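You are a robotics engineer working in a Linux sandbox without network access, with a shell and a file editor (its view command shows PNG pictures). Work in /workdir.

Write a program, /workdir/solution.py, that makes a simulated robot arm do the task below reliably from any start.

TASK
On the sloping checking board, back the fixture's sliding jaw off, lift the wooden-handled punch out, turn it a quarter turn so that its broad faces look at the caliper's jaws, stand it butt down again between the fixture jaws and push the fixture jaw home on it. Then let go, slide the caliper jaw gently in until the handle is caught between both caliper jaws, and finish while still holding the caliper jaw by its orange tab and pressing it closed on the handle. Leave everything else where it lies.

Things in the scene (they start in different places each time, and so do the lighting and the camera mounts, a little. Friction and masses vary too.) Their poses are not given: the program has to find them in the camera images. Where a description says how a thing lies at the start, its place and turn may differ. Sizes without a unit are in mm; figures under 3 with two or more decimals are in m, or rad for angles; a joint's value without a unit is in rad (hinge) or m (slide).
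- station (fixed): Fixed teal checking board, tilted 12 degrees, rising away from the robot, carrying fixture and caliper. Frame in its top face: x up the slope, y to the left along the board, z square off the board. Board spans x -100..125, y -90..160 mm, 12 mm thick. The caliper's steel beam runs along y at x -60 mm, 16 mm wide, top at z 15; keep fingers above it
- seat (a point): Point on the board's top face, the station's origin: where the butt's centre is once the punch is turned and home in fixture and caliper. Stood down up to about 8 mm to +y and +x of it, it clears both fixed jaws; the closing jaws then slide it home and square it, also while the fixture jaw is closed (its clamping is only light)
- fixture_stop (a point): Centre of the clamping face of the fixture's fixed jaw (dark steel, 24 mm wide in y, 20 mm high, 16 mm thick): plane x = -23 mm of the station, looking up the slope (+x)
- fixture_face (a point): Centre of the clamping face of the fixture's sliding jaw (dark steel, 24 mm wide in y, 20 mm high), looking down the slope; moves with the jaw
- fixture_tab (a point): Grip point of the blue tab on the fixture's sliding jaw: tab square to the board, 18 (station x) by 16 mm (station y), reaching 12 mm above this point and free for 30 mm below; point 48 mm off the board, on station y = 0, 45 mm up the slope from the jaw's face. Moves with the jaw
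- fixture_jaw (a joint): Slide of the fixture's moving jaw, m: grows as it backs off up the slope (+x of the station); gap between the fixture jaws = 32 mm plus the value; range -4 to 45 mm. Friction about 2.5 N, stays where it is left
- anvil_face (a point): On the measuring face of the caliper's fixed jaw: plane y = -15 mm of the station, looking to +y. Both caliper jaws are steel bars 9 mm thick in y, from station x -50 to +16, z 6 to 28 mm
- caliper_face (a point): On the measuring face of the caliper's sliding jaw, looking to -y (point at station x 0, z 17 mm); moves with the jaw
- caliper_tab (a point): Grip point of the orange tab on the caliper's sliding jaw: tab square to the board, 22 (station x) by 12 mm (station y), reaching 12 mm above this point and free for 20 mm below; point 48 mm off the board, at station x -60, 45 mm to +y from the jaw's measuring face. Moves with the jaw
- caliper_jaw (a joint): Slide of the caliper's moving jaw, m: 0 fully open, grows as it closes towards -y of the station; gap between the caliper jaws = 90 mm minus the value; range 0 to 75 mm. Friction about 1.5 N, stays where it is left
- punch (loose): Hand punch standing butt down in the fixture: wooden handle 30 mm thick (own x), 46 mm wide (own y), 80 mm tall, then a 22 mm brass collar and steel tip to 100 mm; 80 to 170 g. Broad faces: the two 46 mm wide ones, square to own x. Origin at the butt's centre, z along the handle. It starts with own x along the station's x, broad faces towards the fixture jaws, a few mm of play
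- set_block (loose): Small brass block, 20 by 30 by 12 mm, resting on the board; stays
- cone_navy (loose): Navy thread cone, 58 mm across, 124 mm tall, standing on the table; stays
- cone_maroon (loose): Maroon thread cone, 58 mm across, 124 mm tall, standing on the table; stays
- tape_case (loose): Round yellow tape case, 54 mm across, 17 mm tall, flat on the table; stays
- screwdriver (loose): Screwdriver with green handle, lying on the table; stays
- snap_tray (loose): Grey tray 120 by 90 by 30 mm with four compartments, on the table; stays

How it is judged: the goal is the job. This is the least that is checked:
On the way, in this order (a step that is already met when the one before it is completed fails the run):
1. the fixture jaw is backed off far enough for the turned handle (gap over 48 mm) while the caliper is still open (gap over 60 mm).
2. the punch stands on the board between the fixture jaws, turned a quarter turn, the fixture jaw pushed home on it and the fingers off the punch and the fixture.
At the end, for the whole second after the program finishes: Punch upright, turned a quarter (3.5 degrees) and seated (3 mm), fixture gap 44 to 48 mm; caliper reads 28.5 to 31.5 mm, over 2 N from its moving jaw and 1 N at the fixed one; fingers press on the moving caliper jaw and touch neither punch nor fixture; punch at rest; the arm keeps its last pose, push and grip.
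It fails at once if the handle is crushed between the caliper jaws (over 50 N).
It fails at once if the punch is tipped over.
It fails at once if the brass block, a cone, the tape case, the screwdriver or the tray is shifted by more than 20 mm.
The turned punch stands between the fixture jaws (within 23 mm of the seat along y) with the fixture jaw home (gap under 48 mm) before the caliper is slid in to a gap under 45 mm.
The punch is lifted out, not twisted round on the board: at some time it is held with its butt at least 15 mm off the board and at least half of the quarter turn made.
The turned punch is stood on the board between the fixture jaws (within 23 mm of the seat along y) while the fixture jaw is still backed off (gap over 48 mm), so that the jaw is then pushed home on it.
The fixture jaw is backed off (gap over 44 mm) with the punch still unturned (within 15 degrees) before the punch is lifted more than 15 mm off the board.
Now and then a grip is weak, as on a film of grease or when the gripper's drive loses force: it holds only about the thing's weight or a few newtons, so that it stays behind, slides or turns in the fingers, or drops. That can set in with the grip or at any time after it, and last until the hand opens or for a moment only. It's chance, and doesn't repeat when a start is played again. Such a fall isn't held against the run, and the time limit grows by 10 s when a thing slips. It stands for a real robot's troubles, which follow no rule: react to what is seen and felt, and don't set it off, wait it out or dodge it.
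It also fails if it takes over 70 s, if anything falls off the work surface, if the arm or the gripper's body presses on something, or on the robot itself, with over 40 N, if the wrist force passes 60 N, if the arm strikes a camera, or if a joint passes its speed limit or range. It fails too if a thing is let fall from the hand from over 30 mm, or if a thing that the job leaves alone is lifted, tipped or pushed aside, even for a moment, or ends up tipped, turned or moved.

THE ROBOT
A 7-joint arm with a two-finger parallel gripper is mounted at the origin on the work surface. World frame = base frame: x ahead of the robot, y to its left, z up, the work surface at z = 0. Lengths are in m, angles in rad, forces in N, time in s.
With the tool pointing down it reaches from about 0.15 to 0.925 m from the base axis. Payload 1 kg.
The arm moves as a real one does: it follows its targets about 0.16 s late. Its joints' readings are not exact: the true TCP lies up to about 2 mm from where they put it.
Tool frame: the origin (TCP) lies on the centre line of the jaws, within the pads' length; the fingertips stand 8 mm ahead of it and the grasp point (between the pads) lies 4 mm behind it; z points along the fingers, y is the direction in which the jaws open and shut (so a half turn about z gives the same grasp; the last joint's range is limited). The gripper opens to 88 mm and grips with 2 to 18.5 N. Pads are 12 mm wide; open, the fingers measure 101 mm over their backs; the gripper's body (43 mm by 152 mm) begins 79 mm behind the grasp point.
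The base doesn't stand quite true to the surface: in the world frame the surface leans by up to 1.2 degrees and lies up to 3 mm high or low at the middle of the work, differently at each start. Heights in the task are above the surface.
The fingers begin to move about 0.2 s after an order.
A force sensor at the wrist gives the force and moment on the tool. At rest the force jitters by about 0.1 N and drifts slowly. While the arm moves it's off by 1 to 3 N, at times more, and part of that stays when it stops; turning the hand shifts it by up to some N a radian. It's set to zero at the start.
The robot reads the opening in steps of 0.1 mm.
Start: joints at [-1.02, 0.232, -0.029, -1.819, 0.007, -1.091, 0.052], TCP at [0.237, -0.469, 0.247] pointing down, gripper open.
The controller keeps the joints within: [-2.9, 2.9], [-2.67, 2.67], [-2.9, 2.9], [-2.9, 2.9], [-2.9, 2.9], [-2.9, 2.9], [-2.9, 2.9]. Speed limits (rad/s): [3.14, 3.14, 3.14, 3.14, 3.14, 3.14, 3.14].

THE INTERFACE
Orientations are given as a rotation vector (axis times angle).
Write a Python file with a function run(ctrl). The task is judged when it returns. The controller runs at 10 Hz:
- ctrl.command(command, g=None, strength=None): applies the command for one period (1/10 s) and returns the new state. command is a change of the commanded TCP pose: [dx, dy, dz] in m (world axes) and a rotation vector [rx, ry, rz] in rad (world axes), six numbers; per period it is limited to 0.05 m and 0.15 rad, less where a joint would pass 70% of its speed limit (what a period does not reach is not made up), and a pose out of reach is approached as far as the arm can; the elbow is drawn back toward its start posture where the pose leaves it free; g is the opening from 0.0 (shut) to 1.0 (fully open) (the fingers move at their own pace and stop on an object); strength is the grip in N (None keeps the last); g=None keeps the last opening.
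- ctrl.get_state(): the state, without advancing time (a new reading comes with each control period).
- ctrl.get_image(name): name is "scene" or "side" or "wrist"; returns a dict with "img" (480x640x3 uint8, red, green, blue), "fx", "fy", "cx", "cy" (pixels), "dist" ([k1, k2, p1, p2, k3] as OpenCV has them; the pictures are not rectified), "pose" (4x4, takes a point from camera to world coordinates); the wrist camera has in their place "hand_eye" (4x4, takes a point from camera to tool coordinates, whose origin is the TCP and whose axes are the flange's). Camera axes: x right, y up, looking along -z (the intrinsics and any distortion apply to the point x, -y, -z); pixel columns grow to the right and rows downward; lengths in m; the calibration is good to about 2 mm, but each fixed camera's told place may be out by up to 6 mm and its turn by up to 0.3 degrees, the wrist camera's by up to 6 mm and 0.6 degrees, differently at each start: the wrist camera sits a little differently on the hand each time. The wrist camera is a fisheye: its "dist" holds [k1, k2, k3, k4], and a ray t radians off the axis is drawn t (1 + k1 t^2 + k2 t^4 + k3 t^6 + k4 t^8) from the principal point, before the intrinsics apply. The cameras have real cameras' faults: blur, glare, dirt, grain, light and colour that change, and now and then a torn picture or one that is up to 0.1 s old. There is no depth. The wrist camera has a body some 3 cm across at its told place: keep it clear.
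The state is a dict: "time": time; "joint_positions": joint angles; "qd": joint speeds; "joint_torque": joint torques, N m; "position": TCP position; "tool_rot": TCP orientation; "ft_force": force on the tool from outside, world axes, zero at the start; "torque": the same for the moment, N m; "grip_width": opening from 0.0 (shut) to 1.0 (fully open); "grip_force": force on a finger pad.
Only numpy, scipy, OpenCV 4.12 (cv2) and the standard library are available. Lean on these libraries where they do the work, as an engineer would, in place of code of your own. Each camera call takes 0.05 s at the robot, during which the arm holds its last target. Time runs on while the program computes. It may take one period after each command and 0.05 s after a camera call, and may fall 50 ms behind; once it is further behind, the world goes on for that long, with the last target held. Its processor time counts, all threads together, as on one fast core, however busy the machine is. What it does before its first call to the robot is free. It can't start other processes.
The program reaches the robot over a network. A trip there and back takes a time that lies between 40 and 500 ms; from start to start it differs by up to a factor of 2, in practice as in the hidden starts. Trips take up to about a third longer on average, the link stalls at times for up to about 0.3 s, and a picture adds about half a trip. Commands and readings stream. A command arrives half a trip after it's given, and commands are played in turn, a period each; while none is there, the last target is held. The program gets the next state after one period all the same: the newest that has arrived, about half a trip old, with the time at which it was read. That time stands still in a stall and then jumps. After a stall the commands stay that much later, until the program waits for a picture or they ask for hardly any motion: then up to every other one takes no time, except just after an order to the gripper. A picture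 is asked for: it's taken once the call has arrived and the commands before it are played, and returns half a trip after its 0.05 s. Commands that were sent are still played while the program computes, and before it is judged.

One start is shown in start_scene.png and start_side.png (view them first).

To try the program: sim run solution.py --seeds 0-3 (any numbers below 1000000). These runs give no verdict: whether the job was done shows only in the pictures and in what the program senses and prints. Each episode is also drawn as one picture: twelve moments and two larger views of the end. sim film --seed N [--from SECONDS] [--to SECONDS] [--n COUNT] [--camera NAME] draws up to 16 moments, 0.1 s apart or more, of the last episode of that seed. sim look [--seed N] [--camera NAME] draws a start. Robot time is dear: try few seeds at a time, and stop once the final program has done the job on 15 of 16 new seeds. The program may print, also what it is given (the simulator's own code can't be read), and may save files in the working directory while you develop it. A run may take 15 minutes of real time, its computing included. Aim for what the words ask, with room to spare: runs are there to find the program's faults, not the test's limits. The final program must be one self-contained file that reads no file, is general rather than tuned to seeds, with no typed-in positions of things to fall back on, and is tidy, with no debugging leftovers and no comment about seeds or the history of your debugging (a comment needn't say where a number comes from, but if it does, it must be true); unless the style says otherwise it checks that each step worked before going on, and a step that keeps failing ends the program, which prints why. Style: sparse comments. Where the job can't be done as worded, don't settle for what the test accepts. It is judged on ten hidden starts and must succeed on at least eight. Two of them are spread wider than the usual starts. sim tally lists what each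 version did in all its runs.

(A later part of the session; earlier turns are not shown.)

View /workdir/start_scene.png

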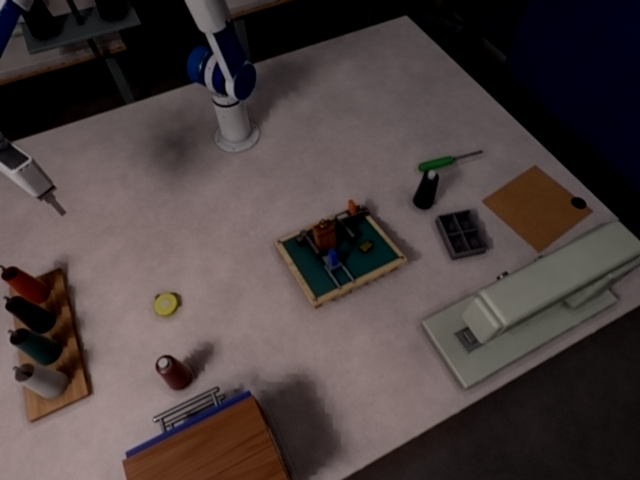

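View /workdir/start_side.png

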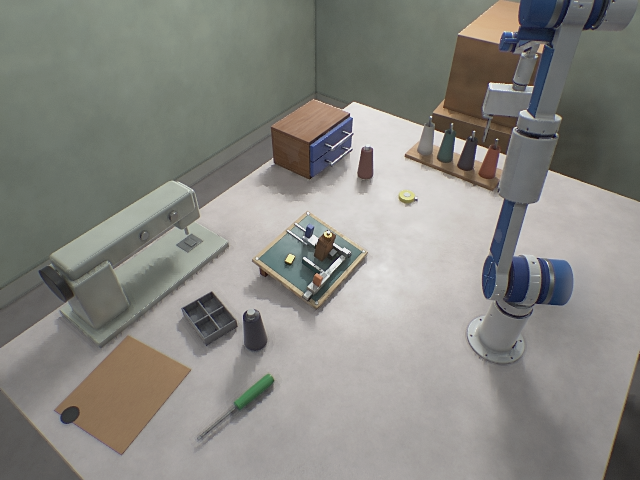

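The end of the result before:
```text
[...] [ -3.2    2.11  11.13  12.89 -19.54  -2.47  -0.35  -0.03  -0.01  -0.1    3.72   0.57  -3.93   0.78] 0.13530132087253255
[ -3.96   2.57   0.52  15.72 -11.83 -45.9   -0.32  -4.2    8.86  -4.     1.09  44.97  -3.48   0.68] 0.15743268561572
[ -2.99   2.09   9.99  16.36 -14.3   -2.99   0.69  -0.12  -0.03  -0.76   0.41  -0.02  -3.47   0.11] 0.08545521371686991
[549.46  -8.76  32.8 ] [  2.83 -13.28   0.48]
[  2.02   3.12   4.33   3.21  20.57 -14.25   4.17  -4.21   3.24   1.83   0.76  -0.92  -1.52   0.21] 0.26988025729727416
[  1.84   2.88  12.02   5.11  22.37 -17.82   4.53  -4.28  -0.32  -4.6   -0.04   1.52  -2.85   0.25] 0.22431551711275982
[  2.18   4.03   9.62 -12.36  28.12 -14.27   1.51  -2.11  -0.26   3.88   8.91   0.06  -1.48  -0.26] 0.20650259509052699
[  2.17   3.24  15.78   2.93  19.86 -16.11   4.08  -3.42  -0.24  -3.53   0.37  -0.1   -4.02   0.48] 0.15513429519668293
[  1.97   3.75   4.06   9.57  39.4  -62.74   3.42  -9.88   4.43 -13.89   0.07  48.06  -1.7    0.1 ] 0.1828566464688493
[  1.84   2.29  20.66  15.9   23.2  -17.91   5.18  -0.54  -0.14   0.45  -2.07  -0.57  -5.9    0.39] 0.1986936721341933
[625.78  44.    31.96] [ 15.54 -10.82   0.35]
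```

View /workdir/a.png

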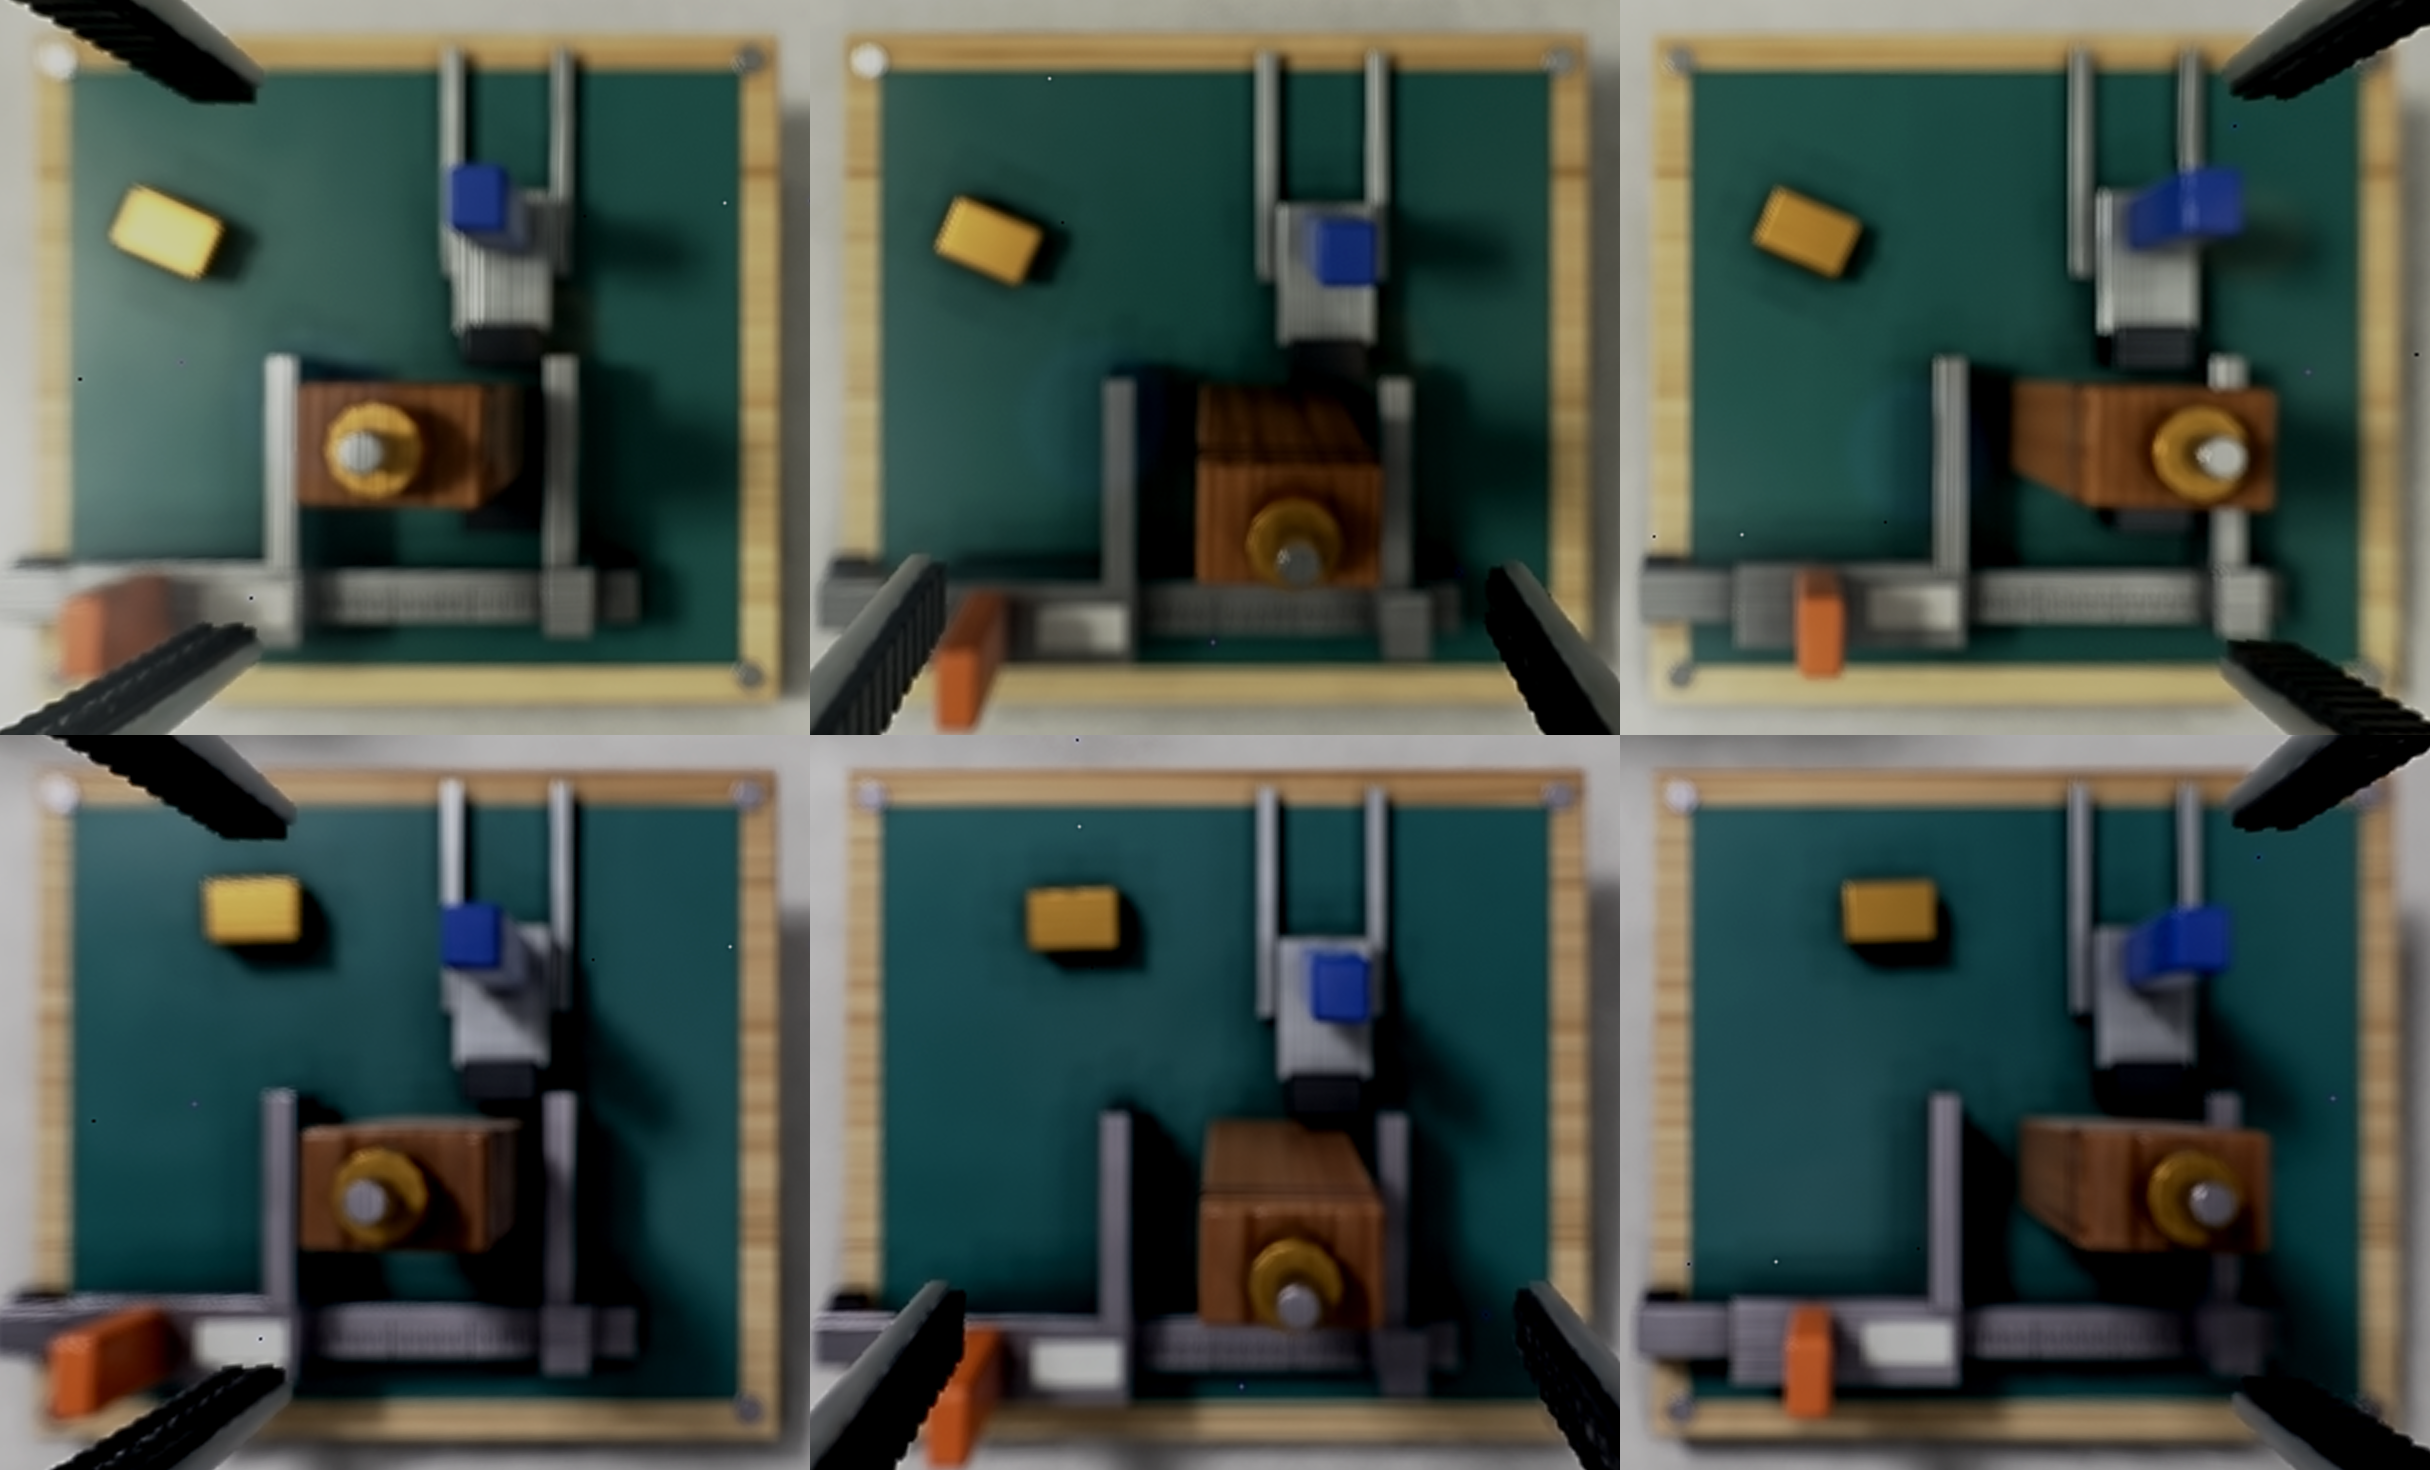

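```bash
cd /workdir; cat > vis.py <<'E'
"""Turn the punch a quarter turn in its fixture, then close the caliper on its handle."""
import itertools

import cv2
import numpy as np
from scipy.ndimage import map_coordinates
from scipy.optimize import least_squares
from scipy.spatial.transform import Rotation as Rot

cv2.setNumThreads(1)

# Lengths are in mm; angles are in degrees unless they are rotation vectors.
TILT = 12
FACE = np.array([[-88, -78, 0], [113, -78, 0], [113, 148, 0], [-88, 148, 0]], float)  # teal, inside the rim


class Failed(Exception):
    pass


def frame(R, p):
    T = np.eye(4)
    T[:3, :3], T[:3, 3] = R, p
    return T


def pose(x=0, y=0, z=0, yaw=0, pitch=0, roll=0):
    """One 4x4 pose, or a stack of them if any argument is an array."""
    a = np.stack(np.broadcast_arrays(x, y, z, yaw, pitch, roll), -1).astype(float)
    T = np.zeros(a.shape[:-1] + (4, 4))
    T[..., :3, :3] = Rot.from_euler("ZYX", a[..., 3:], degrees=True).as_matrix()
    T[..., :3, 3], T[..., 3, 3] = a[..., :3], 1
    return T


def apply(T, pts):
    return pts @ T[:3, :3].T + T[:3, 3]


def tool_pose(state):
    return frame(Rot.from_rotvec(state["tool_rot"]).as_matrix(), 1000 * np.asarray(state["position"]))


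def sample(img, px):
    return map_coordinates(img, [px[..., 1], px[..., 0]], order=1)


class View:
    """A picture with its calibration; `tool` is the hand's pose for a wrist picture."""

    def __init__(self, shot, tool=None):
        self.img, self.tool = shot["img"], tool
        self.K = np.array([[shot["fx"], 0, shot["cx"]], [0, shot["fy"], shot["cy"]], [0, 0, 1.0]])
        self.dist = np.asarray(shot["dist"], float)
        told = np.asarray(shot["pose" if tool is None else "hand_eye"])
        mount = frame(told[:3, :3] * [1, -1, -1], 1000 * told[:3, 3])
        self.pose = mount if tool is None else tool @ mount

    def project(self, pts):
        """Pixels of points given in OpenCV camera axes."""
        flat = np.ascontiguousarray(pts, float).reshape(-1, 1, 3)
        if self.tool is None:
            px = cv2.projectPoints(flat, np.zeros(3), np.zeros(3), self.K, self.dist)[0]
        else:
            px = cv2.fisheye.distortPoints(flat[..., :2] / flat[..., 2:], self.K, self.dist)
        return px.reshape(pts.shape[:-1] + (2,))


def teal_mask(img):
    f = cv2.GaussianBlur(img, (0, 0), 1.0).astype(np.float32)
    white = np.median(f[120:400:4, 120:520:4].reshape(-1, 3), axis=0)
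    r, g, b = np.moveaxis(f / white + 0.03, 2, 0)
    mask = (g > 1.2 * r) & (b > 1.1 * r) & (g > 0.85 * b) & (g > 0.07)
    return cv2.morphologyEx(mask.astype(np.uint8), cv2.MORPH_OPEN, np.ones((3, 3), np.uint8))


def rough_station(views):
    """Station pose from the outline of the teal patch that both fixed cameras see."""
    grid = np.mgrid[150:900:10, -500:500:10, 40:41].reshape(3, 75, 100).transpose(1, 2, 0)
    masks = [teal_mask(v.img) for v in views]
    pixels = [v.project(apply(np.linalg.inv(v.pose), grid)) for v in views]
    both = np.prod([sample(m, px) for m, px in zip(masks, pixels)], axis=0).astype(np.float32)
    if both.sum() < 30:
        return None
    best = np.unravel_index(cv2.GaussianBlur(both, (0, 0), 6).argmax(), both.shape)
    turns = np.linspace(0, 2 * np.pi, 32, endpoint=False)
    dirs = np.array([np.cos(turns), np.sin(turns)])
    extents = []
    for mask, px in zip(masks, pixels):
        labels = cv2.connectedComponents(cv2.dilate(mask, np.ones((7, 7), np.uint8)))[1]
        near = cv2.circle(np.zeros_like(mask), [int(c) for c in px[best]], 35, 1, -1)
        patch = np.isin(labels, labels[(near & mask) > 0]) & (mask > 0)
        extents.append((np.argwhere(patch)[:, ::-1] @ dirs).max(0))

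    def misfit(p):
        corners = apply(pose(*p, -TILT), FACE)
        return np.concatenate([(v.project(apply(np.linalg.inv(v.pose), corners)) @ dirs).max(0) - e
                               for v, e in zip(views, extents)])

    bearing = np.degrees(np.arctan2(grid[best][1], grid[best][0]))
    starts = [[*(grid[best] - pose(yaw=a)[:3, :3] @ FACE.mean(0)), a] for a in bearing + np.array([-30, 0, 30])]
    fit = min((least_squares(misfit, p, loss="soft_l1", max_nfev=25) for p in starts), key=lambda f: f.cost)
    return pose(*fit.x, -TILT) if np.median(abs(fit.fun)) < 6 else None


def rim_points():
    """Points along the edge of the teal face and their outward normals."""
    sides = np.roll(FACE, -1, axis=0) - FACE
    pts = FACE[:, None] + np.linspace(0.06, 0.94, 24)[:, None] * sides[:, None]
    normals = np.cross(sides / np.linalg.norm(sides, axis=1)[:, None], [0, 0, 1])
    return pts.reshape(-1, 3), np.repeat(normals, 24, axis=0)


def find_rim(view, to_camera, reach):
    """Search across the predicted rim for the step from teal to pale wood."""
    pts, normals = rim_points()
    px = view.project(apply(to_camera, pts))
    along = view.project(apply(to_camera, pts + np.cross([0, 0, 1], normals))) - px
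    along /= np.linalg.norm(along, axis=1)[:, None]
    out = along[:, ::-1] * [-1, 1]
    steps = np.arange(-reach, reach + 0.1, 0.25)
    strip = (px[:, None, None] + steps[:, None, None] * out[:, None, None]
             + np.array([-2, 0, 2])[:, None] * along[:, None, None])
    red = cv2.GaussianBlur(view.img[..., 0].astype(np.float32), (0, 0), 1.0)
    slope = (sample(red, strip + out[:, None, None]) - sample(red, strip - out[:, None, None])).mean(2)
    peak, height = slope.argmax(1), slope.max(1)
    found = (height > max(2, 0.3 * np.median(height))) & (peak > 0) & (peak < len(steps) - 1)
    return px + out * steps[peak, None], out, found


def fine_station(views, rough):
    """Fit the station's pose and the wrist camera's mounting error to the rim in all views.

    Also returns the share of rim points that agree with the fit in the worst view."""
    pts, normals = rim_points()
    spread = np.array([30, 30, 30, 10, 1.5, 1.5, 3, 3, 3, 0.3, 0.3, 0.3, 0.4])

    def to_camera(view, x):
        return np.linalg.inv(view.pose @ pose(*x[6:12])) @ rough @ pose(*x[:6])

    def errors(x, edges):
        return np.array([((v.project(apply(to_camera(v, x), pts - x[12] * normals)) - px) * out).sum(1)
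                         for v, (px, out, _) in zip(views, edges)])

    def misfit(x, edges, weights):
        return np.r_[(errors(x, edges) * weights).ravel(), x / spread]

    x = np.zeros(13)
    for reach in (24, 16, 10, 6, 4, 4):
        edges = [find_rim(v, to_camera(v, x), reach) for v in views]
        found = np.array([e[2] for e in edges])
        weights = found / np.hypot(1, errors(x, edges) / (reach / 6))
        x = least_squares(misfit, x, args=(edges, weights), x_scale=spread, max_nfev=3).x
    agree = (found & (abs(errors(x, edges)) < 1.2)).mean(1).min()
    print('fine', x.round(2), agree.round(2), np.median(abs(errors(x,edges)),axis=1).round(2))
    return rough @ pose(*x[:6]), pose(*x[6:12]), agree


def warmth(r, g, b):
    return np.clip((2 * r - g - b) / (r + g + b + 40), 0.05, 0.45)


def blueness(r, g, b):
    return np.clip((2 * b - g - r) / (r + g + b + 40) - np.maximum(g - r, 0) / (r + g + b + 40), 0.05, 0.45)


class Block:
    """A coloured box, found by matching its outline to the colour's edges."""

    def __init__(self, size_x, size_y, z0, z1, colour):
        self.colour = colour
        self.centre = np.array([0, 0, (z0 + z1) / 2])
        self.half = np.array([size_x, size_y, z1 - z0]) / 2
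        faces = np.r_[np.eye(3), -np.eye(3)]
        pairs = [(a, b) for a, b in itertools.combinations(faces, 2) if a @ b == 0 and min(a[2], b[2]) >= 0]
        self.faces = np.array(pairs)
        run = np.linspace(-0.9, 0.9, 7)[:, None]
        self.edges = np.array([self.centre + self.half * (a + b + run * np.cross(a, b)) for a, b in pairs])

    def gradient(self, view, blur):
        tint = self.colour(*np.moveaxis(cv2.GaussianBlur(view.img.astype(np.float32), (0, 0), 0.8), 2, 0))
        tint = cv2.GaussianBlur(tint, (0, 0), blur)
        return [cv2.Sobel(tint, cv2.CV_32F, d, 1 - d, scale=blur) for d in (1, 0)]

    def match(self, view, gradient, poses):
        T = np.linalg.inv(view.pose) @ poses
        R, t = T[:, :3, :3], T[:, :3, 3]
        eye = -np.einsum("nji,nj->ni", R, t) - self.centre
        seen = np.einsum("ni,efi->nef", eye, self.faces) > abs(self.faces) @ self.half
        side = seen[..., 0].astype(float) - seen[..., 1]
        px = view.project((self.edges.reshape(-1, 3) @ R.transpose(0, 2, 1) + t[:, None]).reshape(len(T), 8, -1, 3))
        along = np.gradient(px, axis=2)
        length = np.linalg.norm(along, axis=3) + 1e-6
        inward = (sample(gradient[0], px) * along[..., 1] - sample(gradient[1], px) * along[..., 0]) / length
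        weight = np.sqrt(length) * side[..., None]
        return (np.tanh(inward) * weight).sum((1, 2)) / abs(weight).sum((1, 2))

    def find(self, views, place, *ranges):
        """Search `place`'s arguments over (low, high, step) ranges; returns the best and its score."""
        axes = [np.arange(lo, hi + step / 2, step) for lo, hi, step in ranges]
        steps = np.array([r[2] for r in ranges], float)
        for blur in (4, 2, 1.2):
            grid = np.array(list(itertools.product(*axes)))
            score = np.mean([self.match(v, self.gradient(v, blur), place(*grid.T)) for v in views], axis=0)
            best = grid[score.argmax()]
            steps /= 3
            axes = [b + s * np.arange(-4, 5) for b, s in zip(best, steps)]
        return best, score.max()


PUNCH = Block(30, 46, 25, 80, warmth)
BLUE_TAB = Block(18, 16, 22, 60, blueness)
ORANGE_TAB = Block(22, 12, 30, 60, warmth)
E
cat > t1.py <<'E'
from vis import *
import pickle,glob,time
np.set_printoptions(suppress=True,precision=2,linewidth=170)
def draw(im,v,B,T):
    for e in B.edges:
        px=v.project(apply(np.linalg.inv(v.pose)@T,e))
        for p in px: cv2.circle(im,(int(p[0]*2*16+8),int(p[1]*2*16+8)),16,(0,255,0),-1,cv2.LINE_AA,4)
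if __name__=='__main__':
  rows=[]
  for f in sorted(glob.glob('data/v_*')):
    d=pickle.load(open(f,'rb'))
    t=time.time(); S0=rough_station([View(s) for s in d['fixed']]); t1=time.time()
    vs=[View(im,tool_pose(s)) for im,s in d['views']]
    for sub in [[0,1,2,3,4,5],[1,2,4],[1,2],[2,5],[2,4]]:
        t2=time.time();S,F,ag=fine_station([vs[i] for i in sub],S0);t3=time.time()
    print(S[:3,3],t1-t,t3-t2)
    for v in vs: v.pose=np.linalg.inv(S)@v.pose@F
    for sub in [[0],[1],[2],[3],[4],[5],[2,4]]:
        V=[vs[i] for i in sub];t=time.time()
        p=PUNCH.find(V,lambda x,y,a:pose(x,y,0,a),(-14,30,4),(-4,44,4),(-30,120,10))
        b=BLUE_TAB.find(V,lambda x:pose(x),(48,101,1.5))
        o=ORANGE_TAB.find(V,lambda y:pose(-60,y),(43,122,1.5))
        print(sub,p[0],p[1].round(2),b[0],b[1].round(2),o[0],o[1].round(2),round(time.time()-t,2))
    r=[]
    for i in [2,4,5]:
        v=vs[i];im=cv2.resize(v.img,None,fx=2,fy=2)
        draw(im,v,PUNCH,pose(*p[0][:2],0,p[0][2]));draw(im,v,BLUE_TAB,pose(*b[0]));draw(im,v,ORANGE_TAB,pose(-60,*o[0]))
        r.append(im[150:750,280:960])
    rows.append(np.hstack(r))
  cv2.imwrite('a.png',np.vstack(rows)[...,::-1])
E
OMP_NUM_THREADS=1 python3 t1.py
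```

View /workdir/a.png

```text
fine [-2.21 -2.73  3.65  0.21  0.16  0.94 -0.29 -4.44 -2.15 -0.38 -0.23  0.14  1.07] 0.53 [0.2  0.25 0.27 1.   0.24 0.31]
fine [-2.43 -2.67  0.37 -0.09  0.02  0.95 -0.78 -5.65 -1.51 -0.08 -0.14  0.09  0.18] 0.82 [0.25 0.24 0.27]
fine [-2.46 -2.63  0.55 -0.15 -0.07  0.72 -0.98 -5.38 -1.46 -0.02 -0.11  0.15  0.16] 0.83 [0.29 0.2 ]
fine [-3.26 -2.51  0.2  -0.09 -0.31  1.05 -1.05 -4.27 -1.16 -0.03 -0.16  0.23  0.07] 0.86 [0.18 0.19]
fine [-2.67 -2.76  0.26 -0.14 -0.09  1.09 -1.18 -5.06 -1.38 -0.01 -0.1   0.17  0.17] 0.85 [0.26 0.28]
[504.88  17.46  31.58] 0.07265567779541016 0.09952855110168457
[0] [-6.44 17.33 -1.11] 0.55 [59.] 0.38 [106.33] 0.32 0.1
[1] [-6.   16.89  0.  ] 0.53 [58.5] 0.3 [106.] 0.27 0.11
[2] [-6.89 18.22 -3.33] 0.62 [58.5] 0.49 [106.17] 0.45 0.11
[3] [-6.   16.44 -1.11] 0.58 [59.33] 0.47 [105.67] 0.36 0.12
[4] [-6.89 17.78 -2.22] 0.61 [58.] 0.52 [105.5] 0.49 0.12
[5] [-7.78 17.78 -1.11] 0.57 [58.] 0.51 [106.67] 0.41 0.12
[2, 4] [-6.89 18.22 -2.22] 0.6 [58.33] 0.5 [105.67] 0.47 0.24
fine [ 8.79  0.91  5.06 -1.09  0.56  0.21 -1.02 -3.87 -1.3   0.04  0.11  0.24  0.95] 0.56 [0.29 0.28 0.3  0.95 0.23 0.39]
fine [ 8.83  0.8   2.37 -1.1   0.44  0.38 -1.18 -5.23 -1.41  0.06  0.14  0.12  0.06] 0.74 [0.3  0.3  0.19]
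fine [ 8.65  1.09  2.38 -1.11  0.04  0.07 -0.4  -4.2  -1.12  0.   -0.    0.29  0.03] 0.74 [0.23 0.22]
fine [ 8.26  0.84  2.58 -1.1   0.48  0.2  -1.09 -4.74 -1.26  0.05  0.14  0.1  -0.03] 0.74 [0.28 0.24]
fine [ 8.88  0.69  2.18 -1.06  0.56  0.42 -0.54 -5.02 -1.34  0.02  0.03  0.15  0.06] 0.74 [0.2  0.19]
[516.73 -63.83  34.22] 0.07736849784851074 0.10241484642028809
[0] [-8.22 20.44  2.22] 0.5 [56.83] 0.19 [106.5] 0.26 0.12
[1] [-8.22 19.56  2.22] 0.45 [56.67] 0.23 [106.67] 0.21 0.14
[2] [-8.22 17.78 -1.11] 0.46 [57.83] 0.35 [118.] 0.0 0.13
[3] [-6.89 16.89  0.  ] 0.47 [58.33] 0.17 [109.5] 0.01 0.13
[4] [-6.89 19.56  0.  ] 0.43 [57.67] 0.25 [115.67] 0.15 0.13
[5] [-9.11 19.11  1.11] 0.43 [57.83] 0.29 [115.33] 0.12 0.12
[2, 4] [-7.33 18.22 -2.22] 0.38 [57.67] 0.3 [115.67] 0.08 0.25
fine [-2.64  3.67  1.93  0.01 -1.22  0.44  0.49 -1.67  2.79 -0.18  0.07  0.16  0.6 ] 0.54 [0.35 0.38 0.29 1.06 0.36 0.47]
fine [-2.6   3.59  3.81 -0.09 -1.17  0.54  0.47 -2.14 -0.49 -0.05  0.09 -0.01  0.11] 0.77 [0.35 0.37 0.37]
fine [-2.58  3.54  3.9  -0.2  -1.26  0.28  0.7  -1.82 -0.45  0.01  0.08  0.09  0.03] 0.77 [0.25 0.28]
fine [-3.26  3.96  4.15 -0.21 -1.07  0.43  0.43 -1.5  -0.36  0.01  0.03  0.02  0.06] 0.79 [0.17 0.31]
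fine [-2.81  3.57  3.78 -0.14 -1.02  0.68  0.34 -1.78 -0.44  0.02  0.08  0.04  0.08] 0.82 [0.34 0.33]
[548.86  -8.69  34.59] 0.06839346885681152 0.10991525650024414
[0] [-7.78 15.11  1.11] 0.53 [59.] 0.48 [106.67] 0.48 0.09
[1] [-7.78 14.67  0.  ] 0.5 [59.33] 0.4 [106.67] 0.54 0.09
[2] [-7.33 14.22 -2.22] 0.57 [58.17] 0.5 [106.17] 0.39 0.09
[3] [-7.78 13.78  0.  ] 0.56 [58.67] 0.5 [102.67] 0.31 0.09
[4] [-7.33 16.   -1.11] 0.57 [58.83] 0.52 [106.17] 0.44 0.09
[5] [-7.78 15.56 -1.11] 0.48 [58.] 0.48 [107.83] 0.52 0.09
[2, 4] [-7.33 15.11 -2.22] 0.52 [58.5] 0.5 [106.17] 0.41 0.19
fine [ 3.44  3.26  6.67 -0.98  1.11  0.13  4.6  -4.25  0.75 -0.03 -0.01  0.08  0.54] 0.75 [0.45 0.33 0.52 0.65 0.31 0.33]
fine [ 3.49  3.23  7.51 -1.06  1.18  0.18  3.64 -4.76 -1.31  0.05  0.17 -0.05  0.07] 0.77 [0.39 0.58 0.32]
fine [ 3.58  3.65  7.87 -1.01  1.17 -0.07  3.29 -4.35 -1.09  0.01  0.2  -0.01  0.09] 0.79 [0.37 0.38]
fine [ 3.02  2.57  7.08 -1.01  0.79  0.93  4.42 -2.86 -0.7  -0.    0.07  0.22  0.04] 0.81 [0.33 0.33]
fine [ 3.34  2.73  6.97 -1.02  0.89  0.61  3.55 -3.18 -0.79  0.01  0.21  0.2   0.09] 0.81 [0.37 0.38]
[625.59  43.56  32.41] 0.07537651062011719 0.09349846839904785
[0] [-7.78 16.    0.  ] 0.47 [58.] 0.43 [108.17] 0.22 0.08
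[1] [-7.33 15.11  0.  ] 0.43 [58.33] 0.4 [108.67] 0.2 0.08
[2] [-7.33 15.56 -2.22] 0.46 [57.83] 0.63 [108.67] 0.24 0.08
[3] [-7.78 14.67  0.  ] 0.53 [58.67] 0.55 [92.33] 0.21 0.09
[4] [-7.33 16.    0.  ] 0.55 [59.] 0.53 [107.17] 0.52 0.08
[5] [-8.22 16.    0.  ] 0.43 [58.33] 0.54 [105.83] 0.33 0.09
[2, 4] [-7.78 15.56 -1.11] 0.49 [58.33] 0.56 [107.33] 0.35 0.19
```

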